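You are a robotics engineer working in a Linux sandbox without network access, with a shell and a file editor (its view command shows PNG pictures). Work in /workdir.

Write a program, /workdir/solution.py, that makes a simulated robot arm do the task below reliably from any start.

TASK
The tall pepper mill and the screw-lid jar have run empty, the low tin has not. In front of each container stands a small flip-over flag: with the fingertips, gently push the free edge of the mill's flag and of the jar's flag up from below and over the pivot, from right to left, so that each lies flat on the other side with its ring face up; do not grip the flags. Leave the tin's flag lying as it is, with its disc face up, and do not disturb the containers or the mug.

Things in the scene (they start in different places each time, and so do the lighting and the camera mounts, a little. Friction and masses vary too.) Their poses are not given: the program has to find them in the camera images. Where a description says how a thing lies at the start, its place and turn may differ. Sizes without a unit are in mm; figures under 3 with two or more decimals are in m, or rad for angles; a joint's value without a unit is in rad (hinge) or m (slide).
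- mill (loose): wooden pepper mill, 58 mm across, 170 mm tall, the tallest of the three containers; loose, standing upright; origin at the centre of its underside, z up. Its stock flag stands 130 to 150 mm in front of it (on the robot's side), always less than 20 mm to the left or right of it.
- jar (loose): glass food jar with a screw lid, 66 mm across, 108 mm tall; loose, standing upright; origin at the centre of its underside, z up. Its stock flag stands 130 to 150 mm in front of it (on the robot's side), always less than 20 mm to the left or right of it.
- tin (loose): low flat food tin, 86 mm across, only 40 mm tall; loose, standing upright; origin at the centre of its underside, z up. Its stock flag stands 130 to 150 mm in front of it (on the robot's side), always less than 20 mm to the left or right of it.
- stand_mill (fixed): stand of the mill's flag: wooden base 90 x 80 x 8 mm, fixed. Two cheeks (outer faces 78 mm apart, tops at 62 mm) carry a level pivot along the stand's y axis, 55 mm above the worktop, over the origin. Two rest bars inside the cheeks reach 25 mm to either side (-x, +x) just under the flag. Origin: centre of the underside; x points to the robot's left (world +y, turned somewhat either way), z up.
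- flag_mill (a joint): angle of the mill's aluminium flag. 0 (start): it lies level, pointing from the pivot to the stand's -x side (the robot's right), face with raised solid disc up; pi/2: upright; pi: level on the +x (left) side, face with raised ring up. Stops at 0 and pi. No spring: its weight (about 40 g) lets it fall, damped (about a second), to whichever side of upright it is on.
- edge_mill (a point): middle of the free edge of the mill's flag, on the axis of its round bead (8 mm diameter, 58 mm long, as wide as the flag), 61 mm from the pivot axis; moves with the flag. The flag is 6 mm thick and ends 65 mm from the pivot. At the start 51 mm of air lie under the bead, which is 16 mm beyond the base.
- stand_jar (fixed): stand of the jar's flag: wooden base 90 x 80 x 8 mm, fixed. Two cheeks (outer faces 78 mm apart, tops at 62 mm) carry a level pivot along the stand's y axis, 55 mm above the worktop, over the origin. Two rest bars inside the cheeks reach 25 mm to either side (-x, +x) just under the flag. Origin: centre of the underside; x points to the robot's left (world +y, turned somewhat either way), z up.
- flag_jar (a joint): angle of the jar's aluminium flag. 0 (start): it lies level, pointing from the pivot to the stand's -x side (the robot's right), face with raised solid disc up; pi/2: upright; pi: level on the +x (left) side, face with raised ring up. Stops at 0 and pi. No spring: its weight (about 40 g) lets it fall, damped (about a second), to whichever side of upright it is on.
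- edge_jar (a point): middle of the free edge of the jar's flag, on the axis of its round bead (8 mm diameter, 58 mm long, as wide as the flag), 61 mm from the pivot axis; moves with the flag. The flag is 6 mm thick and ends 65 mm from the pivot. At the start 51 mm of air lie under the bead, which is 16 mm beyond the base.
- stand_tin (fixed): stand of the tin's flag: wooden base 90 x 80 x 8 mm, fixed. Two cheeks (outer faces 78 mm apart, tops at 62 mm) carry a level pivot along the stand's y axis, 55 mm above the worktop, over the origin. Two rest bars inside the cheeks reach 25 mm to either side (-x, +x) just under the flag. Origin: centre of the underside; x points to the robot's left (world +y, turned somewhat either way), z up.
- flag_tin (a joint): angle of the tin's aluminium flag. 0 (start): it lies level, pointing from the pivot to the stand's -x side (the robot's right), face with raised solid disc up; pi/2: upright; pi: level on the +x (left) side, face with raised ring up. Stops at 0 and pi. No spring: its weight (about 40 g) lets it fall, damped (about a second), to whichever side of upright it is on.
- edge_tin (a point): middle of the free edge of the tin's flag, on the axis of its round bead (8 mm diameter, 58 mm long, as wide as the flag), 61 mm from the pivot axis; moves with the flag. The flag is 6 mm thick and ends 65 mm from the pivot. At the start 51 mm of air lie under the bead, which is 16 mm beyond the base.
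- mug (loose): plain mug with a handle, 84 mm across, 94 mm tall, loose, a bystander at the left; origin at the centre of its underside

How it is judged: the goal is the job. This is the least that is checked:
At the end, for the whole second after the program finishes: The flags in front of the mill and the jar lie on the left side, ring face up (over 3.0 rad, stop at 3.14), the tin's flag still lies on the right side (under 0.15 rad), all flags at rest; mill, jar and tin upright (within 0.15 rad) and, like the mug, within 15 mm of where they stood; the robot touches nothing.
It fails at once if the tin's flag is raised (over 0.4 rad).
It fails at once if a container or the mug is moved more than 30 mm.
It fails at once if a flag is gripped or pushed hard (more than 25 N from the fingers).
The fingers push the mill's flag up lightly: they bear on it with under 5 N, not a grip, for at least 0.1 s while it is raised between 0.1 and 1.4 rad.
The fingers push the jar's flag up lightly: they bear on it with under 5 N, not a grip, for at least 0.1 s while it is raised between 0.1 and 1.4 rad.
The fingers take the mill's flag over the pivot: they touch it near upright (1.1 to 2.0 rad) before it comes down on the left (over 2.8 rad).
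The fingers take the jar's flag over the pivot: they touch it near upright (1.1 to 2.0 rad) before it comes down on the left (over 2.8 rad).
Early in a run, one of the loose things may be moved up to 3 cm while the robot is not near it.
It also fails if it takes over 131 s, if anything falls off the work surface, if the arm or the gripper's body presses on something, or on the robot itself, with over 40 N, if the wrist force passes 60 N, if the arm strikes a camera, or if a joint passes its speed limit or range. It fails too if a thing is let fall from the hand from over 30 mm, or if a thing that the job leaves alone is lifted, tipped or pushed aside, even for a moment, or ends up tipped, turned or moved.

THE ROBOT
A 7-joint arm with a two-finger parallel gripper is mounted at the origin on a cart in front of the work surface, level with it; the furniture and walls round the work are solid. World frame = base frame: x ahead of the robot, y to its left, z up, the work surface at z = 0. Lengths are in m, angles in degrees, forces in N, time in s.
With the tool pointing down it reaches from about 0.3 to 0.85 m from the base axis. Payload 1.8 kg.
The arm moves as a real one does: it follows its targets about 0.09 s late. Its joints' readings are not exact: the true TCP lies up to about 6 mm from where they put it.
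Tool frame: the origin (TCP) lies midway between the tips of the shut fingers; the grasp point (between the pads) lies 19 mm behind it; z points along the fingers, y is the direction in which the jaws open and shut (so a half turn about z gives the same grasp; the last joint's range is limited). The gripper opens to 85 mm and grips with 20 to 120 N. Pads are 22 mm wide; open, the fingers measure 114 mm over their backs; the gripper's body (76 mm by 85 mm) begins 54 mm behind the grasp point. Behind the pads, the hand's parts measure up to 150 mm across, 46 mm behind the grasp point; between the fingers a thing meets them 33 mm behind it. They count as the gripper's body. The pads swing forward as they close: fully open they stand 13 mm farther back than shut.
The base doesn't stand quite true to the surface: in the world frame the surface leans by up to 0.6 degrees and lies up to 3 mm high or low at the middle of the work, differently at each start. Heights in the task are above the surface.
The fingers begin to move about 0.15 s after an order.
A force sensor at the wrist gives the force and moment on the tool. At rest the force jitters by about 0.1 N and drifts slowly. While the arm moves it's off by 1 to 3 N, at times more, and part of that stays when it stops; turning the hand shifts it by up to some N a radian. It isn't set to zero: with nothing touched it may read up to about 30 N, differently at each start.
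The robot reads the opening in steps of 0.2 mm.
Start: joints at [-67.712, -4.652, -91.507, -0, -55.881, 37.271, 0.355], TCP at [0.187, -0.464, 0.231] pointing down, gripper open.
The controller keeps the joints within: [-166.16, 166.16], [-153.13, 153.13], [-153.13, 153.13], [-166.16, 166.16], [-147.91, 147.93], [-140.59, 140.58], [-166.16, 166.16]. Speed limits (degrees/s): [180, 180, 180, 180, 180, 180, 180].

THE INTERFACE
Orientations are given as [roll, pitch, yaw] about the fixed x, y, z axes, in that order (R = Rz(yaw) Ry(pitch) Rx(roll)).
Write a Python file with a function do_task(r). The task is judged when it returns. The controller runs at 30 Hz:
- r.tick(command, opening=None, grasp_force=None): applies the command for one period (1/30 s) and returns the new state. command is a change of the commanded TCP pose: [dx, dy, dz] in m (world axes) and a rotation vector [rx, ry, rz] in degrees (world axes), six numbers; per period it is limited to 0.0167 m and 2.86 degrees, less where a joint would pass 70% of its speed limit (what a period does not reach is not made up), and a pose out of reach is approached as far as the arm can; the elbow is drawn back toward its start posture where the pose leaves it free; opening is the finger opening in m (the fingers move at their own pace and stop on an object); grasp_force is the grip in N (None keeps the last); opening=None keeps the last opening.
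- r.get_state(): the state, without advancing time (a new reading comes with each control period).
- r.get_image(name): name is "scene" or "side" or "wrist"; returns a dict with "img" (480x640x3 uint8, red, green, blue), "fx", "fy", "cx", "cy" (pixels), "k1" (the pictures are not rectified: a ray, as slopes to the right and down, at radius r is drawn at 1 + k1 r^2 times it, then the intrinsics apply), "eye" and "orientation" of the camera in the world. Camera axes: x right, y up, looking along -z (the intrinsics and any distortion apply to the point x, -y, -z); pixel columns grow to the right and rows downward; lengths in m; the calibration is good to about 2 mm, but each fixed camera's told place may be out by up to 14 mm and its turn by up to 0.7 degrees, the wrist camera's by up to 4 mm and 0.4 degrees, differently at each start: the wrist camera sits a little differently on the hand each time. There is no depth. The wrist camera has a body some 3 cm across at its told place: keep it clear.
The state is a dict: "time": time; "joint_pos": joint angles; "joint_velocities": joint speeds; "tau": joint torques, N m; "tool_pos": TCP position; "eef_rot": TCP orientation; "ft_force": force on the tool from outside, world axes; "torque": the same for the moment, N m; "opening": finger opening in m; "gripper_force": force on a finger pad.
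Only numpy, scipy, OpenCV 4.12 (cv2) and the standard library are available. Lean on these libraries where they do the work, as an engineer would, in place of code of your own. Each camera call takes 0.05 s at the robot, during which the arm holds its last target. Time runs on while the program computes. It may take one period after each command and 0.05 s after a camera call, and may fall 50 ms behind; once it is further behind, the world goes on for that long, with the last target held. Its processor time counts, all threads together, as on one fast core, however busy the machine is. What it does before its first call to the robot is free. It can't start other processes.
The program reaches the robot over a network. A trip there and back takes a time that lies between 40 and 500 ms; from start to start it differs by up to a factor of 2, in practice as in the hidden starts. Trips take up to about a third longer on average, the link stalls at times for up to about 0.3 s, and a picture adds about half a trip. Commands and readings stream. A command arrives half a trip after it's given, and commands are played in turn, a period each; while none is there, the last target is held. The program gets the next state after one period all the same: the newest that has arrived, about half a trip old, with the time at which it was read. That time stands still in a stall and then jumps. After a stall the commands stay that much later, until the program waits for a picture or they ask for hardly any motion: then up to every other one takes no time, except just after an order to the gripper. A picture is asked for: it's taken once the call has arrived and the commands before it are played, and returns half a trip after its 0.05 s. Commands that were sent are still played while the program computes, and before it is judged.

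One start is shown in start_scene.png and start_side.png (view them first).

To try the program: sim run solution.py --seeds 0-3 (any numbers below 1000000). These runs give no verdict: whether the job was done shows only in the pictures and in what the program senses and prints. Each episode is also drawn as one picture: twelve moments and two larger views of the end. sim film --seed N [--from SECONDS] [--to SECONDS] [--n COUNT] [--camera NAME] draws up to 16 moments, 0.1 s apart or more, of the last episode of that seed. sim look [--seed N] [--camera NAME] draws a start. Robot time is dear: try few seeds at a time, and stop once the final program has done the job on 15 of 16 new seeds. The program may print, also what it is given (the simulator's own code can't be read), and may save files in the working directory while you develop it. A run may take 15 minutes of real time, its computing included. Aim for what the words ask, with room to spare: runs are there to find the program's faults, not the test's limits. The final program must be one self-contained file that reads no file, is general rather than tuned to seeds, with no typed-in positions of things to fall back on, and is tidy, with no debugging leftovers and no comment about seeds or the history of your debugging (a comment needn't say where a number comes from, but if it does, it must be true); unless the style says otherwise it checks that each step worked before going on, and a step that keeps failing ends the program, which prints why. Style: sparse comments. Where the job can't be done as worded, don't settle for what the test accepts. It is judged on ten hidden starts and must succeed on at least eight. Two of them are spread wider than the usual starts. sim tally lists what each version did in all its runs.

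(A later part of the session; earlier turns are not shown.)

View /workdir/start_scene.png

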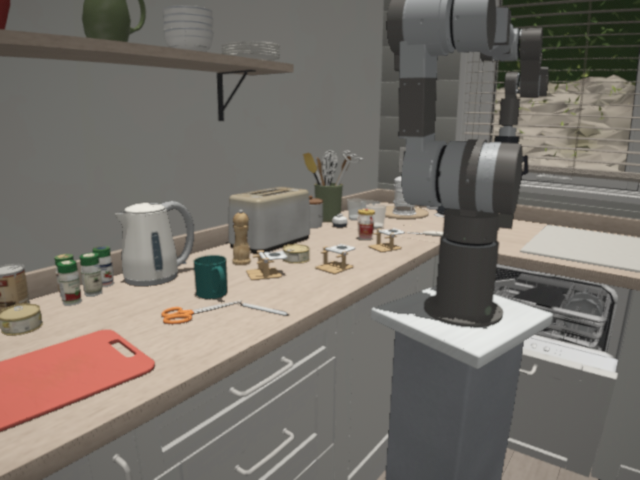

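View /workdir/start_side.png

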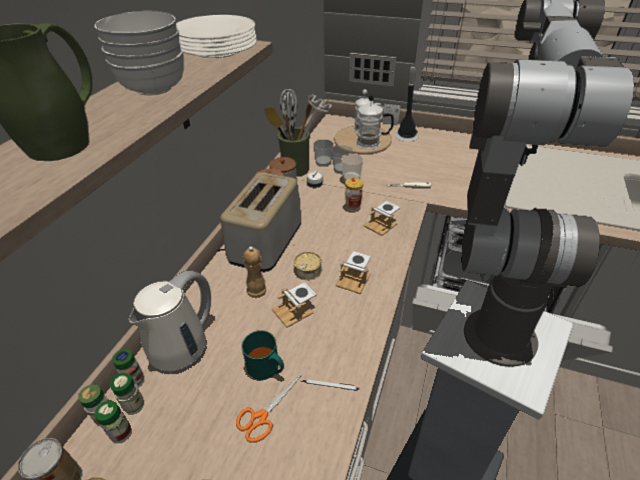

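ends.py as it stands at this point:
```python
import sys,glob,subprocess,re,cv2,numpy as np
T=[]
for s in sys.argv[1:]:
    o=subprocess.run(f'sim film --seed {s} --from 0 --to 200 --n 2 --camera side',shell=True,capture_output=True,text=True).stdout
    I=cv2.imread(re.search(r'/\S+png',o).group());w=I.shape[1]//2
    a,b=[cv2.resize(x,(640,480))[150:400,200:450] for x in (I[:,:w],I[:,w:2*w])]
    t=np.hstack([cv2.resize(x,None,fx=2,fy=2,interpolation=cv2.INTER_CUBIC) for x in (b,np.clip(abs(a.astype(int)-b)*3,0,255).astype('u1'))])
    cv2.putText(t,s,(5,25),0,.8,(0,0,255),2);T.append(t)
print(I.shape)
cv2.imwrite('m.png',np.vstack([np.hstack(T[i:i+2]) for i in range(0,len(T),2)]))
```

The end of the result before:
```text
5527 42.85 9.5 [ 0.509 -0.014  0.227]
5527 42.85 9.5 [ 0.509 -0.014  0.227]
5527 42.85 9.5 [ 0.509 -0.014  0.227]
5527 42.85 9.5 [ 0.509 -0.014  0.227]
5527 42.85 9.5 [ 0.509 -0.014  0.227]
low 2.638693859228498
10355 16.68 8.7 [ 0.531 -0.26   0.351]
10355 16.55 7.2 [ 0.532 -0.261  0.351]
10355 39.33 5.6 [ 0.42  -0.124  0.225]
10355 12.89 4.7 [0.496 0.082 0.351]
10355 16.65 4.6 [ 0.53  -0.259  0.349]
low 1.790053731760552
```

```bash
cd /workdir; sim run solution.py --seeds 2000-2003 | grep -v drawn; sim run solution.py --seeds 2004-2007 | grep -v drawn; python3 ends.py $(seq 2000 2007)
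```

View /workdir/m.png

```text
seed 2000: ran (59.18 s, 1.33 s of it while the program computed)
  peaks (forces smoothed over 0.04 s; joint_speed as a share of its limit): {'wrist_N': 3.1, 'joint_speed': 0.42}
  printed:
    From left to right: mill, jar, tin
    The mill's and the jar's flags lie on the left; most force on a pad: 0.7 N.
seed 2001: ran (56.33 s, 1.5 s of it while the program computed)
  peaks (forces smoothed over 0.04 s; joint_speed as a share of its limit): {'wrist_N': 5.13, 'joint_speed': 0.42}
  printed:
    From left to right: mill, jar, tin
    The mill's and the jar's flags lie on the left; most force on a pad: 0.2 N.
seed 2002: ran (57.37 s, 1.38 s of it while the program computed)
  peaks (forces smoothed over 0.04 s; joint_speed as a share of its limit): {'wrist_N': 4.25, 'joint_speed': 0.42}
  printed:
    From left to right: mill, tin, jar
    The mill's and the jar's flags lie on the left; most force on a pad: 0.7 N.
seed 2003: ran (59.18 s, 2.18 s of it while the program computed)
  peaks (forces smoothed over 0.04 s; joint_speed as a share of its limit): {'wrist_N': 5.27, 'joint_speed': 0.42}
  printed:
    From left to right: jar, mill, tin
    The mill's and the jar's flags lie on the left; most force on a pad: 0.4 N.
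4 run
seed 2004: ran (55.83 s, 1.62 s of it while the program computed)
  peaks (forces smoothed over 0.04 s; joint_speed as a share of its limit): {'wrist_N': 5.44, 'joint_speed': 0.42}
  printed:
    From left to right: tin, mill, jar
    The mill's and the jar's flags lie on the left; most force on a pad: 0.9 N.
seed 2005: ran (56.38 s, 1.58 s of it while the program computed)
  peaks (forces smoothed over 0.04 s; joint_speed as a share of its limit): {'wrist_N': 4.85, 'joint_speed': 0.4}
  printed:
    From left to right: tin, mill, jar
    The mill's and the jar's flags lie on the left; most force on a pad: 1.0 N.
seed 2006: ran (60.88 s, 1.51 s of it while the program computed)
  peaks (forces smoothed over 0.04 s; joint_speed as a share of its limit): {'wrist_N': 5.36, 'joint_speed': 0.42}
  printed:
    From left to right: jar, mill, tin
    The mill's and the jar's flags lie on the left; most force on a pad: 0.5 N.
seed 2007: ran (59.15 s, 2.83 s of it while the program computed)
  peaks (forces smoothed over 0.04 s; joint_speed as a share of its limit): {'wrist_N': 4.0, 'joint_speed': 0.42}
  printed:
    From left to right: jar, tin, mill
    The mill's and the jar's flags lie on the left; most force on a pad: 0.3 N.
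4 run
(450, 1200, 3)
```

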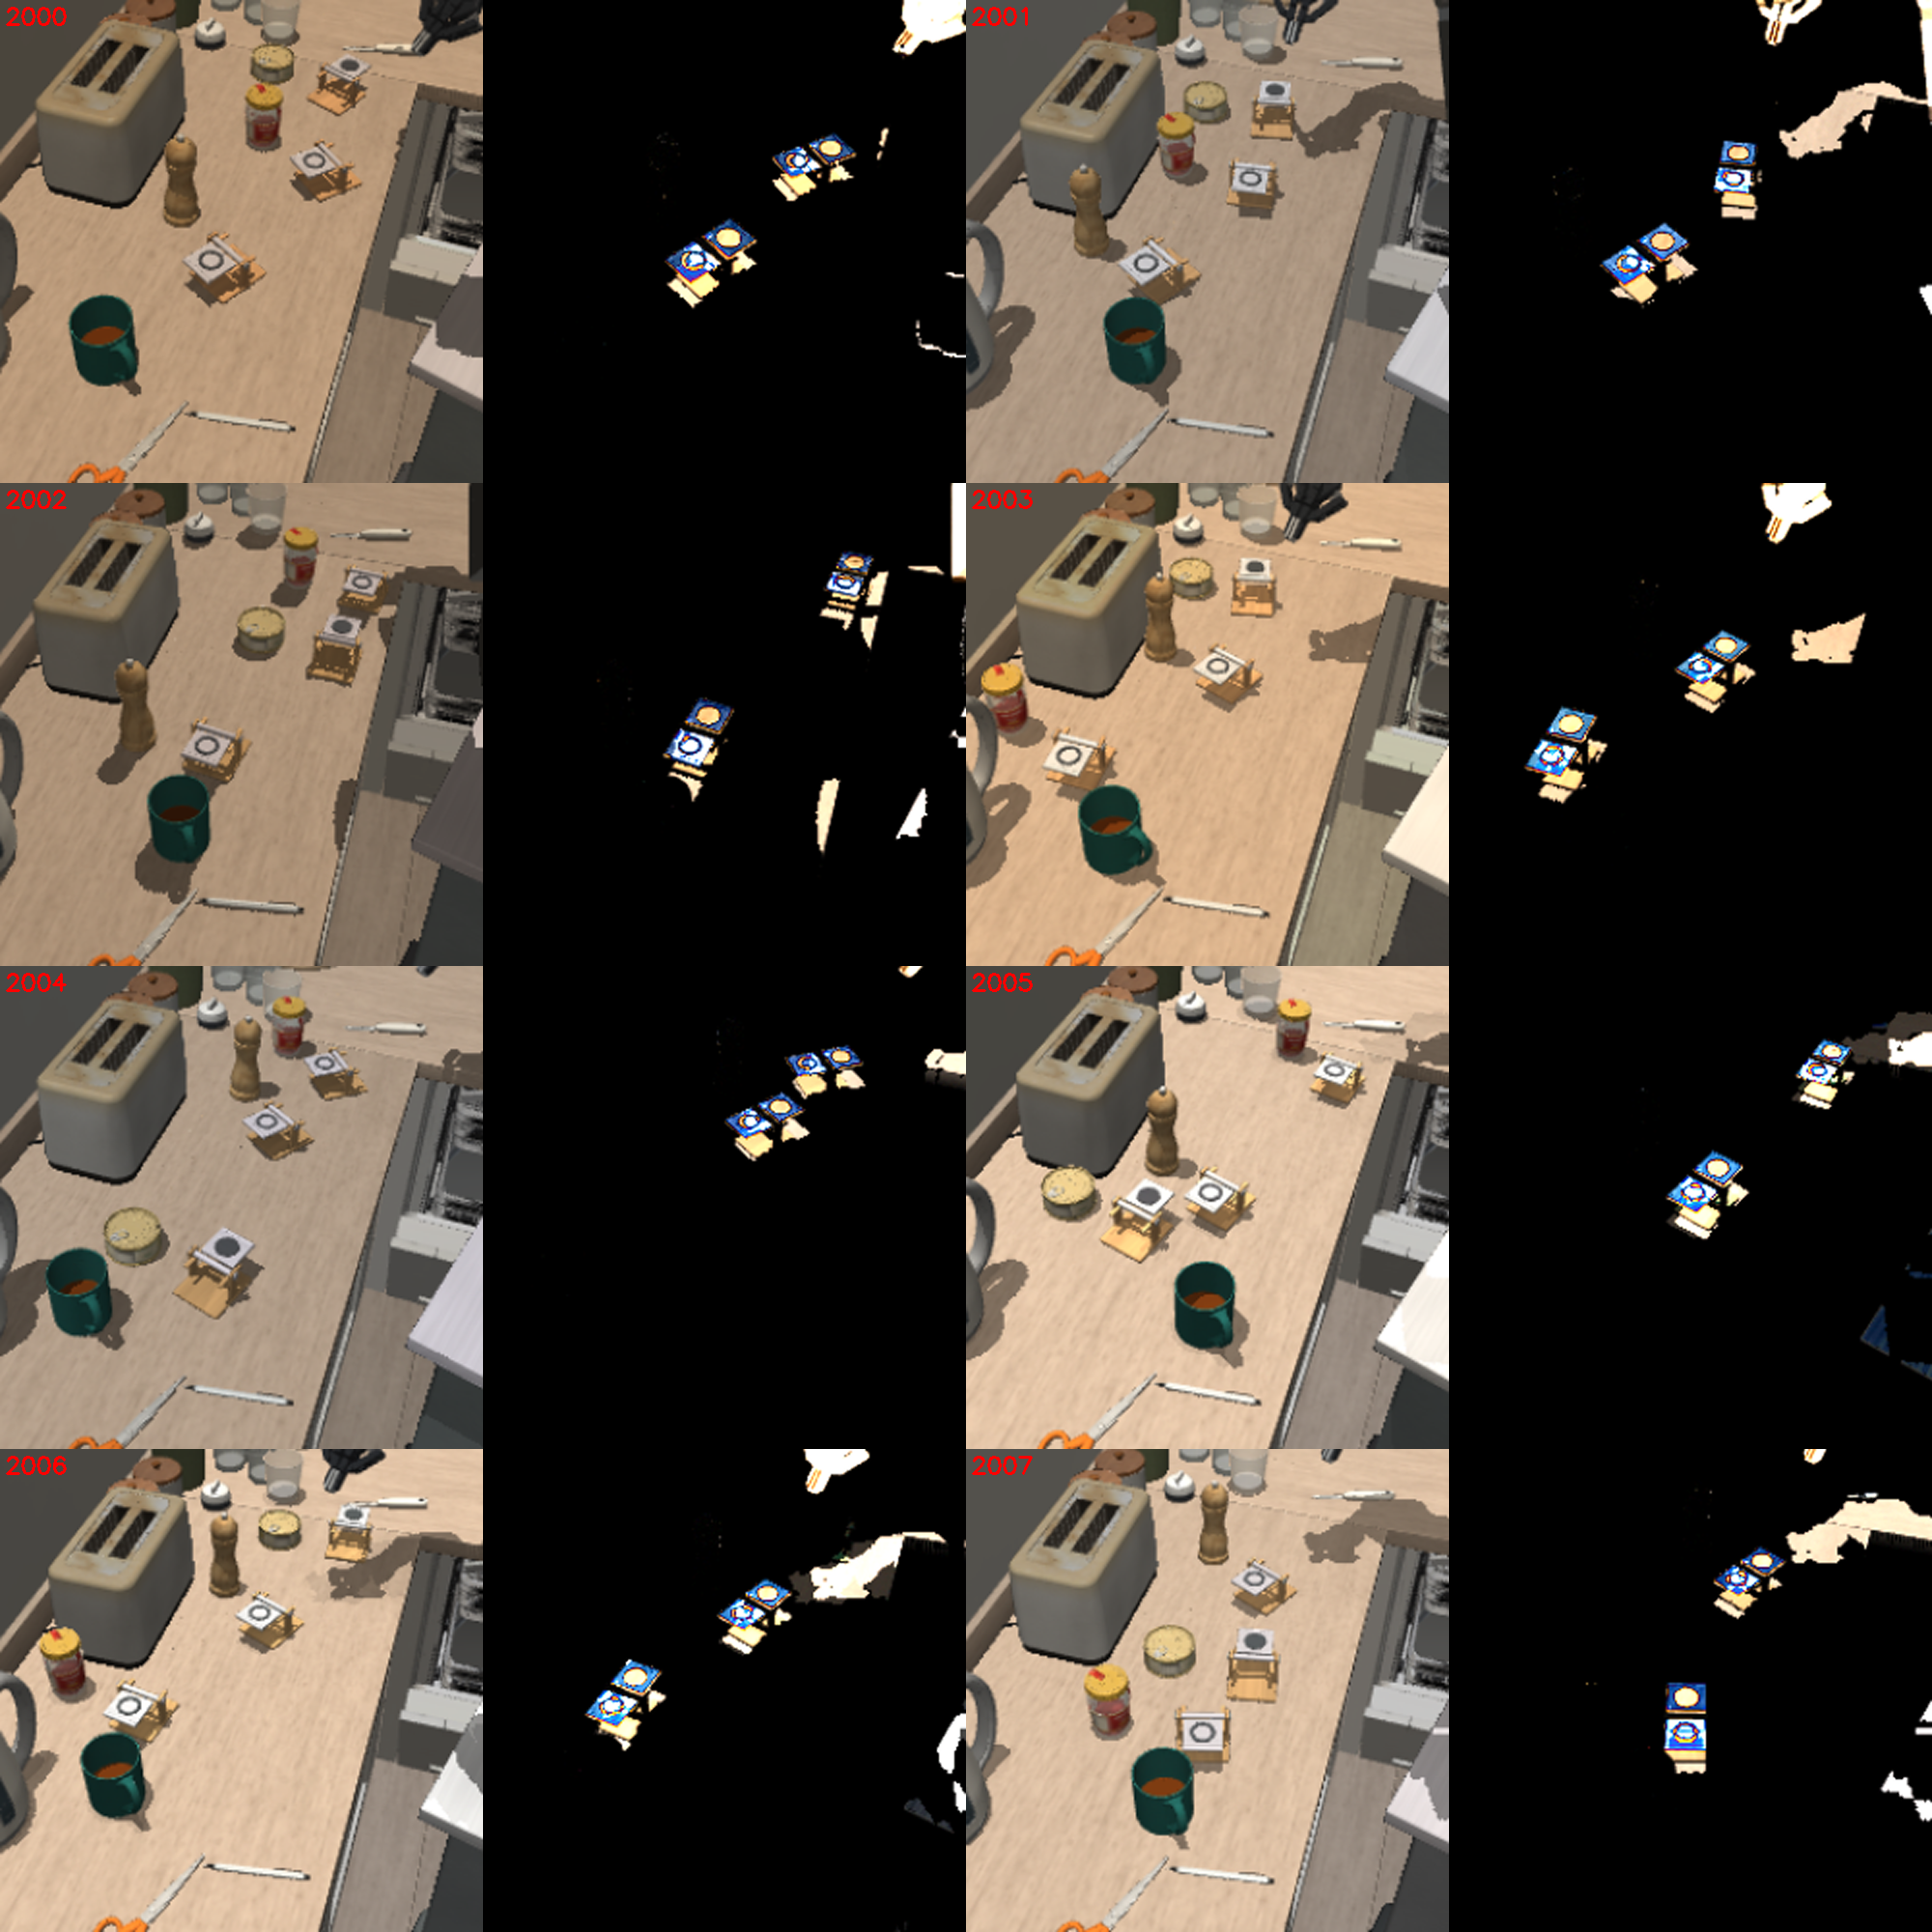

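```bash
cd /workdir; sim run solution.py --seeds 2008-2011 | grep -v drawn; sim run solution.py --seeds 2012-2015 | grep -v drawn; python3 ends.py $(seq 2008 2015)
```

View /workdir/m.png

```text
seed 2008: ran (62.72 s, 1.32 s of it while the program computed)
  peaks (forces smoothed over 0.04 s; joint_speed as a share of its limit): {'wrist_N': 5.95, 'joint_speed': 0.4}
  printed:
    From left to right: jar, tin, mill
    The mill's and the jar's flags lie on the left; most force on a pad: 0.3 N.
seed 2009: ran (58.19 s, 1.63 s of it while the program computed)
  peaks (forces smoothed over 0.04 s; joint_speed as a share of its limit): {'wrist_N': 6.87, 'joint_speed': 0.55}
  printed:
    From left to right: tin, jar, mill
    The mill's and the jar's flags lie on the left; most force on a pad: 1.9 N.
seed 2010: ran (58.02 s, 1.57 s of it while the program computed)
  peaks (forces smoothed over 0.04 s; joint_speed as a share of its limit): {'wrist_N': 5.04, 'joint_speed': 0.61}
  printed:
    From left to right: tin, jar, mill
    The mill's and the jar's flags lie on the left; most force on a pad: 1.1 N.
seed 2011: ran (22.28 s, 3.04 s of it while the program computed)
  peaks (forces smoothed over 0.04 s; joint_speed as a share of its limit): {'wrist_N': 3.48, 'joint_speed': 0.42}
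  printed:
    From left to right: jar, mill, tin
    Stopped: no room for the hand beside the jar's flag.
4 run
seed 2012: ran (61.37 s, 1.38 s of it while the program computed)
  peaks (forces smoothed over 0.04 s; joint_speed as a share of its limit): {'wrist_N': 5.11, 'joint_speed': 0.42}
  printed:
    From left to right: mill, tin, jar
    The mill's and the jar's flags lie on the left; most force on a pad: 0.2 N.
seed 2013: ran (56.62 s, 1.43 s of it while the program computed)
  peaks (forces smoothed over 0.04 s; joint_speed as a share of its limit): {'wrist_N': 5.25, 'joint_speed': 0.42}
  printed:
    From left to right: tin, jar, mill
    The mill's and the jar's flags lie on the left; most force on a pad: 0.7 N.
seed 2014: ran (61.61 s, 1.6 s of it while the program computed)
  peaks (forces smoothed over 0.04 s; joint_speed as a share of its limit): {'wrist_N': 5.66, 'joint_speed': 0.41}
  printed:
    From left to right: jar, tin, mill
    The mill's and the jar's flags lie on the left; most force on a pad: 1.5 N.
seed 2015: ran (61.21 s, 1.6 s of it while the program computed)
  peaks (forces smoothed over 0.04 s; joint_speed as a share of its limit): {'wrist_N': 6.82, 'joint_speed': 0.42}
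  printed:
    From left to right: jar, mill, tin
    The mill's and the jar's flags lie on the left; most force on a pad: 0.8 N.
4 run
(450, 1200, 3)
```

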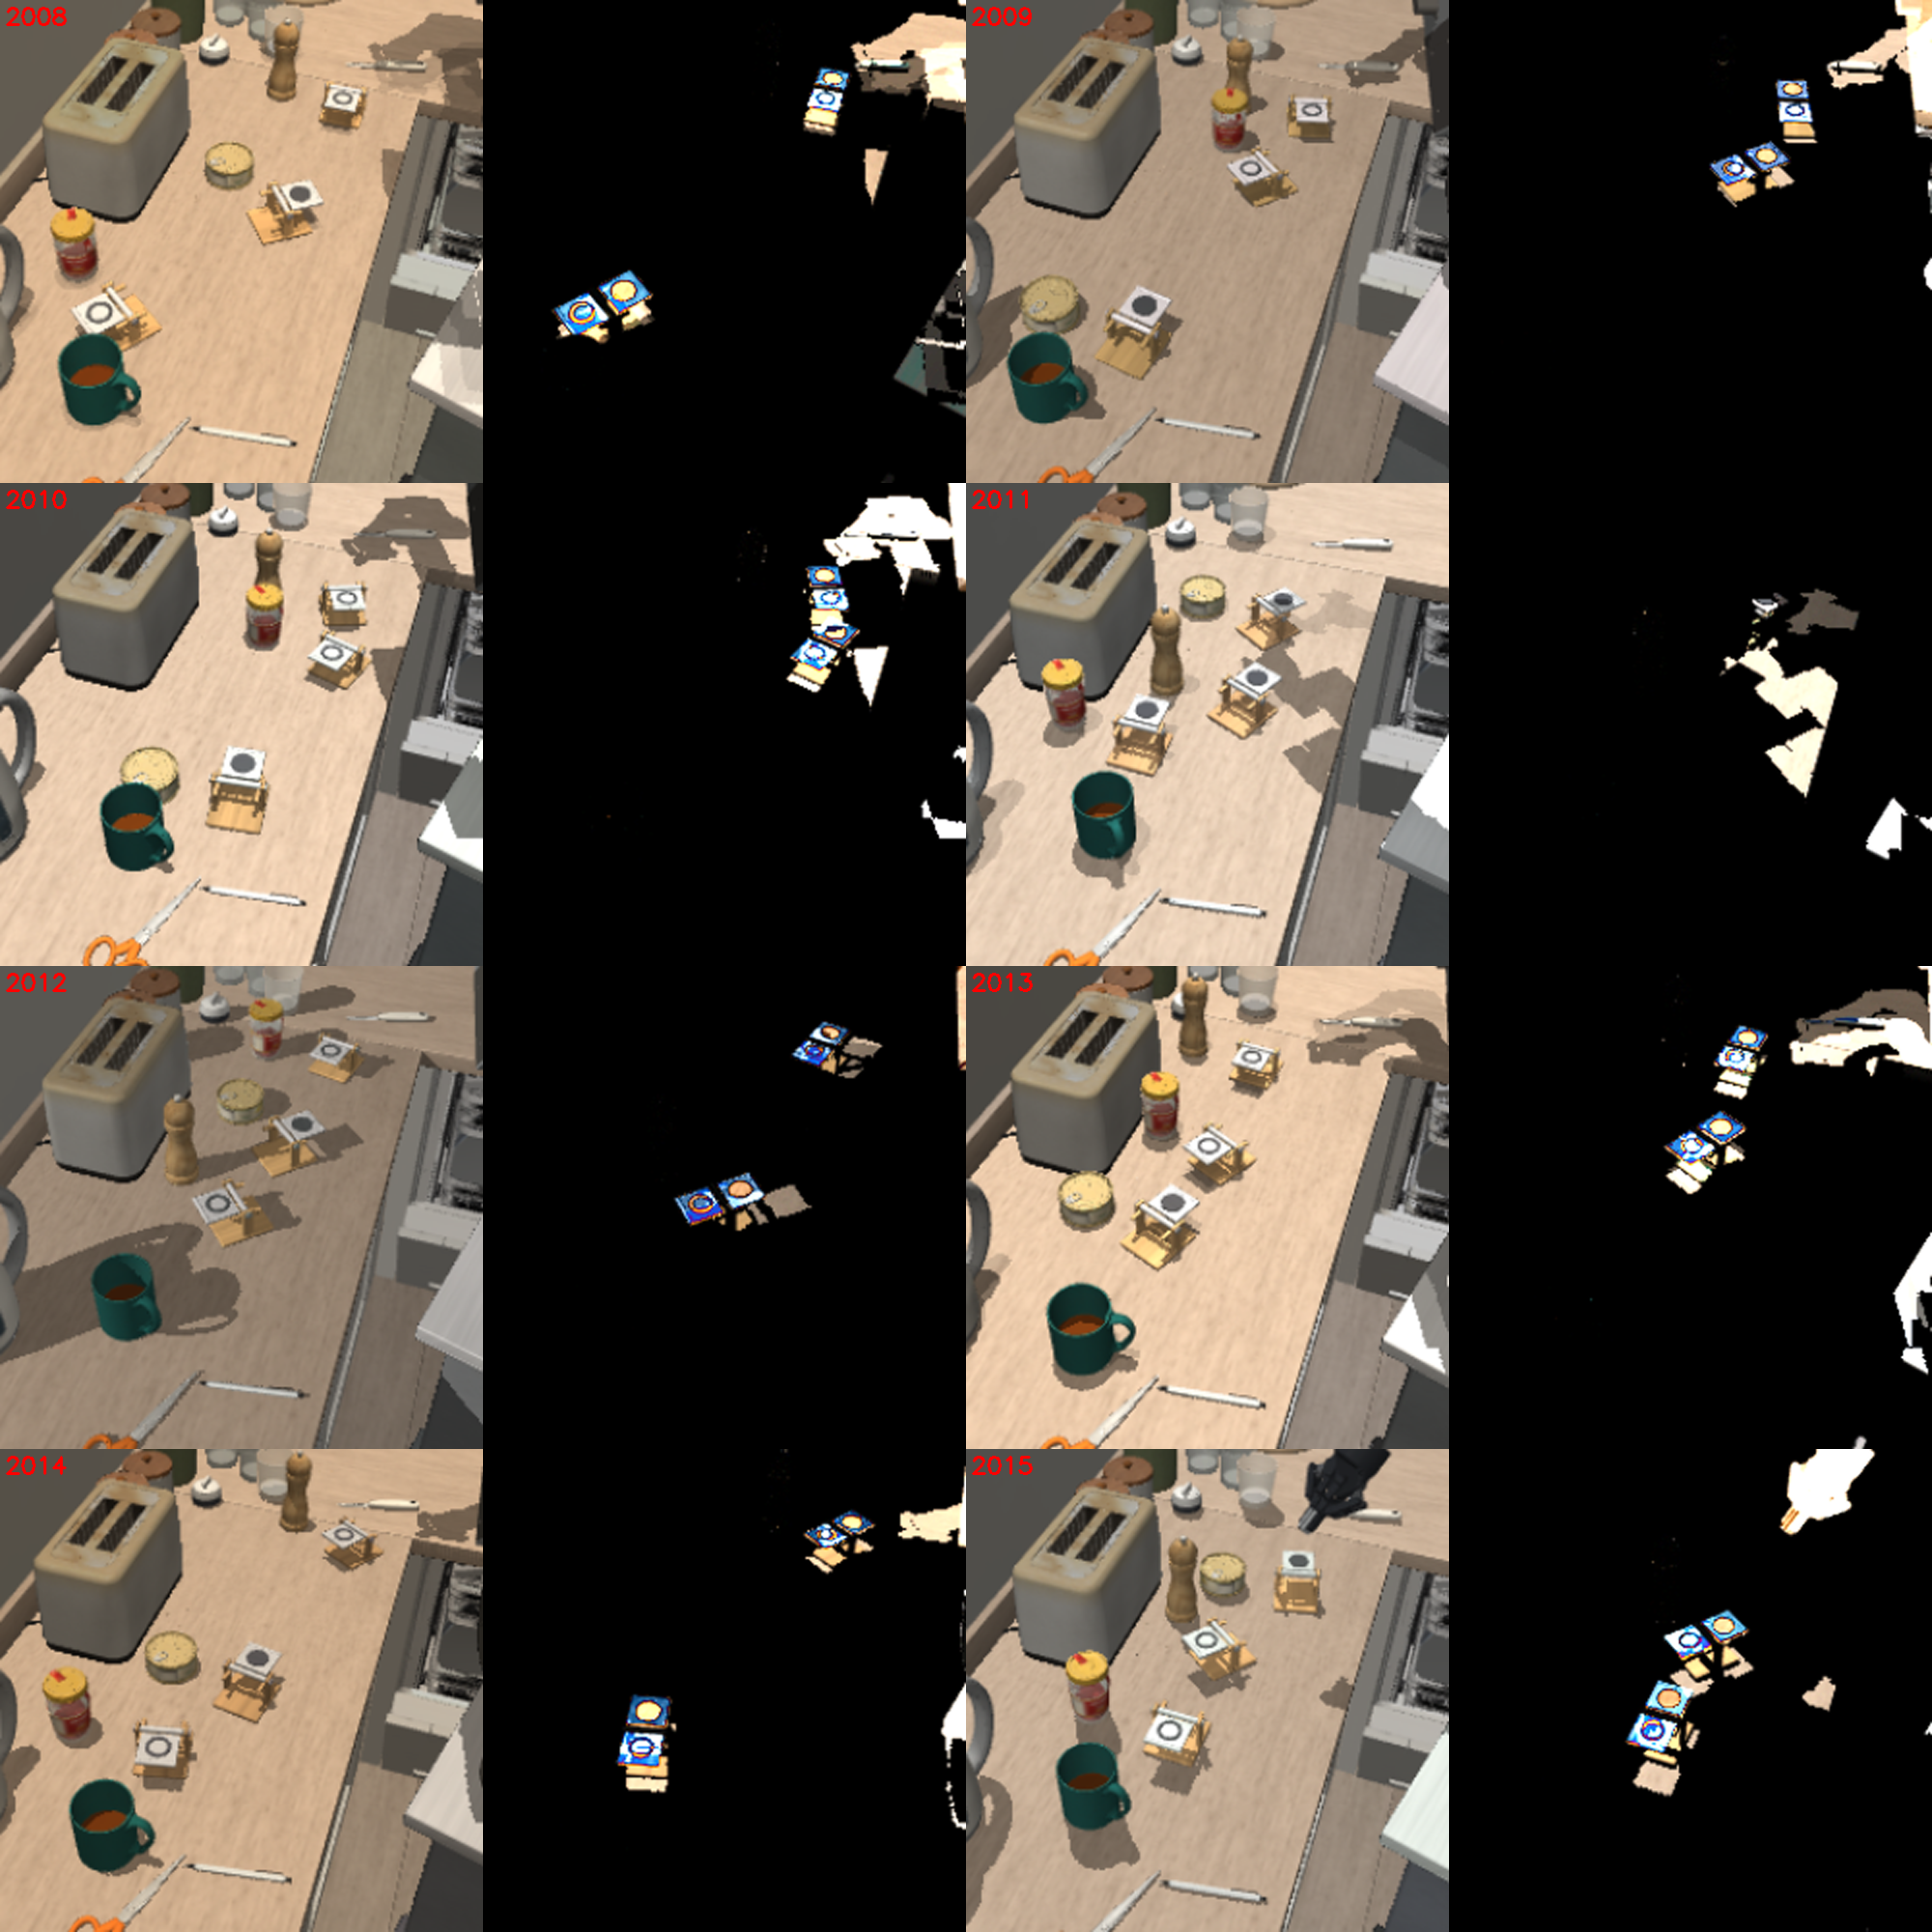

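```bash
cd /workdir; sim tally | tail -30; grep -nE "print|open\(|seed|dbg|pickle|#" solution.py; wc -l solution.py; mkdir -p scratch; mv p?.py t?.py dbg.py tail.py vision.py motion.py geo.py kin.py kin.pk ends.py m*.png scene0.png side0.png wrist0.png d scratch/; rm -rf __pycache__; ls
```

```text
version 1, p0.py: 1 runs, on seeds 0; peak wrist force 0 N, highest fall 0 mm, largest shift of a thing to be left alone 0 mm
version 2, p1.py: 2 runs, on seeds 3-4; peak wrist force 3 N, highest fall 0 mm, largest shift of a thing to be left alone 0 mm
version 3, p2.py: 4 runs, on seeds 16,20,23,25; peak wrist force 5 N, highest fall 0 mm, largest shift of a thing to be left alone 0 mm
version 4, dbg.py: 1 runs, on seeds 3; peak wrist force 4 N, highest fall 0 mm, largest shift of a thing to be left alone 0 mm
version 5, dbg.py: 4 runs, on seeds 4,14,17,30; peak wrist force 6 N, highest fall 0 mm, largest shift of a thing to be left alone 0 mm
version 6, dbg.py: 1 runs, on seeds 11; peak wrist force 6 N, highest fall 0 mm, largest shift of a thing to be left alone 0 mm
version 7, solution.py: 8 runs, on seeds 1000-1007; peak wrist force 41 N, highest fall 0 mm, largest shift of a thing to be left alone 0 mm
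version 8, dbg.py: 2 runs, on seeds 1001,1005; peak wrist force 5 N, highest fall 0 mm, largest shift of a thing to be left alone 0 mm
version 9, dbg.py: 2 runs, on seeds 1001,1005; peak wrist force 7 N, highest fall 0 mm, largest shift of a thing to be left alone 0 mm
version 10, solution.py as it stands: 16 runs, on seeds 2000-2015; peak wrist force 7 N, highest fall 0 mm, largest shift of a thing to be left alone 0 mm
19:# name: radius, height, and the radius and height of the outline seen from above
29:FINGER_ROW = 300  # the open fingers show below this row of a wrist picture
33:FAR_LOOK, NEAR_LOOK = 0.18, 0.05  # fingertips above the pivot
34:ENTRY_OUT = 0.075  # fingertips from the pivot as they pass the bead
35:OVERLAP = 0.014  # finger length under the bead at first touch
36:UNDER_GAP = 0.0055  # between pads and bead before the lift
37:EASE_OUT = 0.1  # outward drift per rise at first touch, or friction would wedge the bead
38:TIP_ARM, SWEEP = 0.055, 112  # the fingertips' arc about the pivot, m and degrees
39:FLAG_AHEAD = 0.1  # rad by which the flag leads the fingertips
60:    mark: np.ndarray  # centre of the disc while the flag lies on the right
61:    yaw: float  # 0 when the flag points along world -y
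118:    # In the brightest of all pictures the black pads are darker than any shadow.
127:        # Blur pulls the best match about a pixel down the pad.
263:        # Drop thin things such as cutlery, then block what lies behind the rest.
353:        # The knuckles must also miss the rising flag, by a smaller margin.
477:            print(f"Survey: {failure}.")
506:        # The disc's apparent size gives its distance.
532:        print(f"The {stand.name}'s flag {trouble}.")
540:        print("From left to right:", ", ".join(stand.name for stand in stands))
542:        # Left to right, so that no flipped flag lies where the hand leans in.
546:        print(f"The mill's and the jar's flags lie on the left; most force on a pad: {arm.peak_pad_force:.1f} N.")
548:        print(f"Stopped: {failure}.")
548 solution.py
pics
scratch
solution.py
start_scene.png
start_side.png
```

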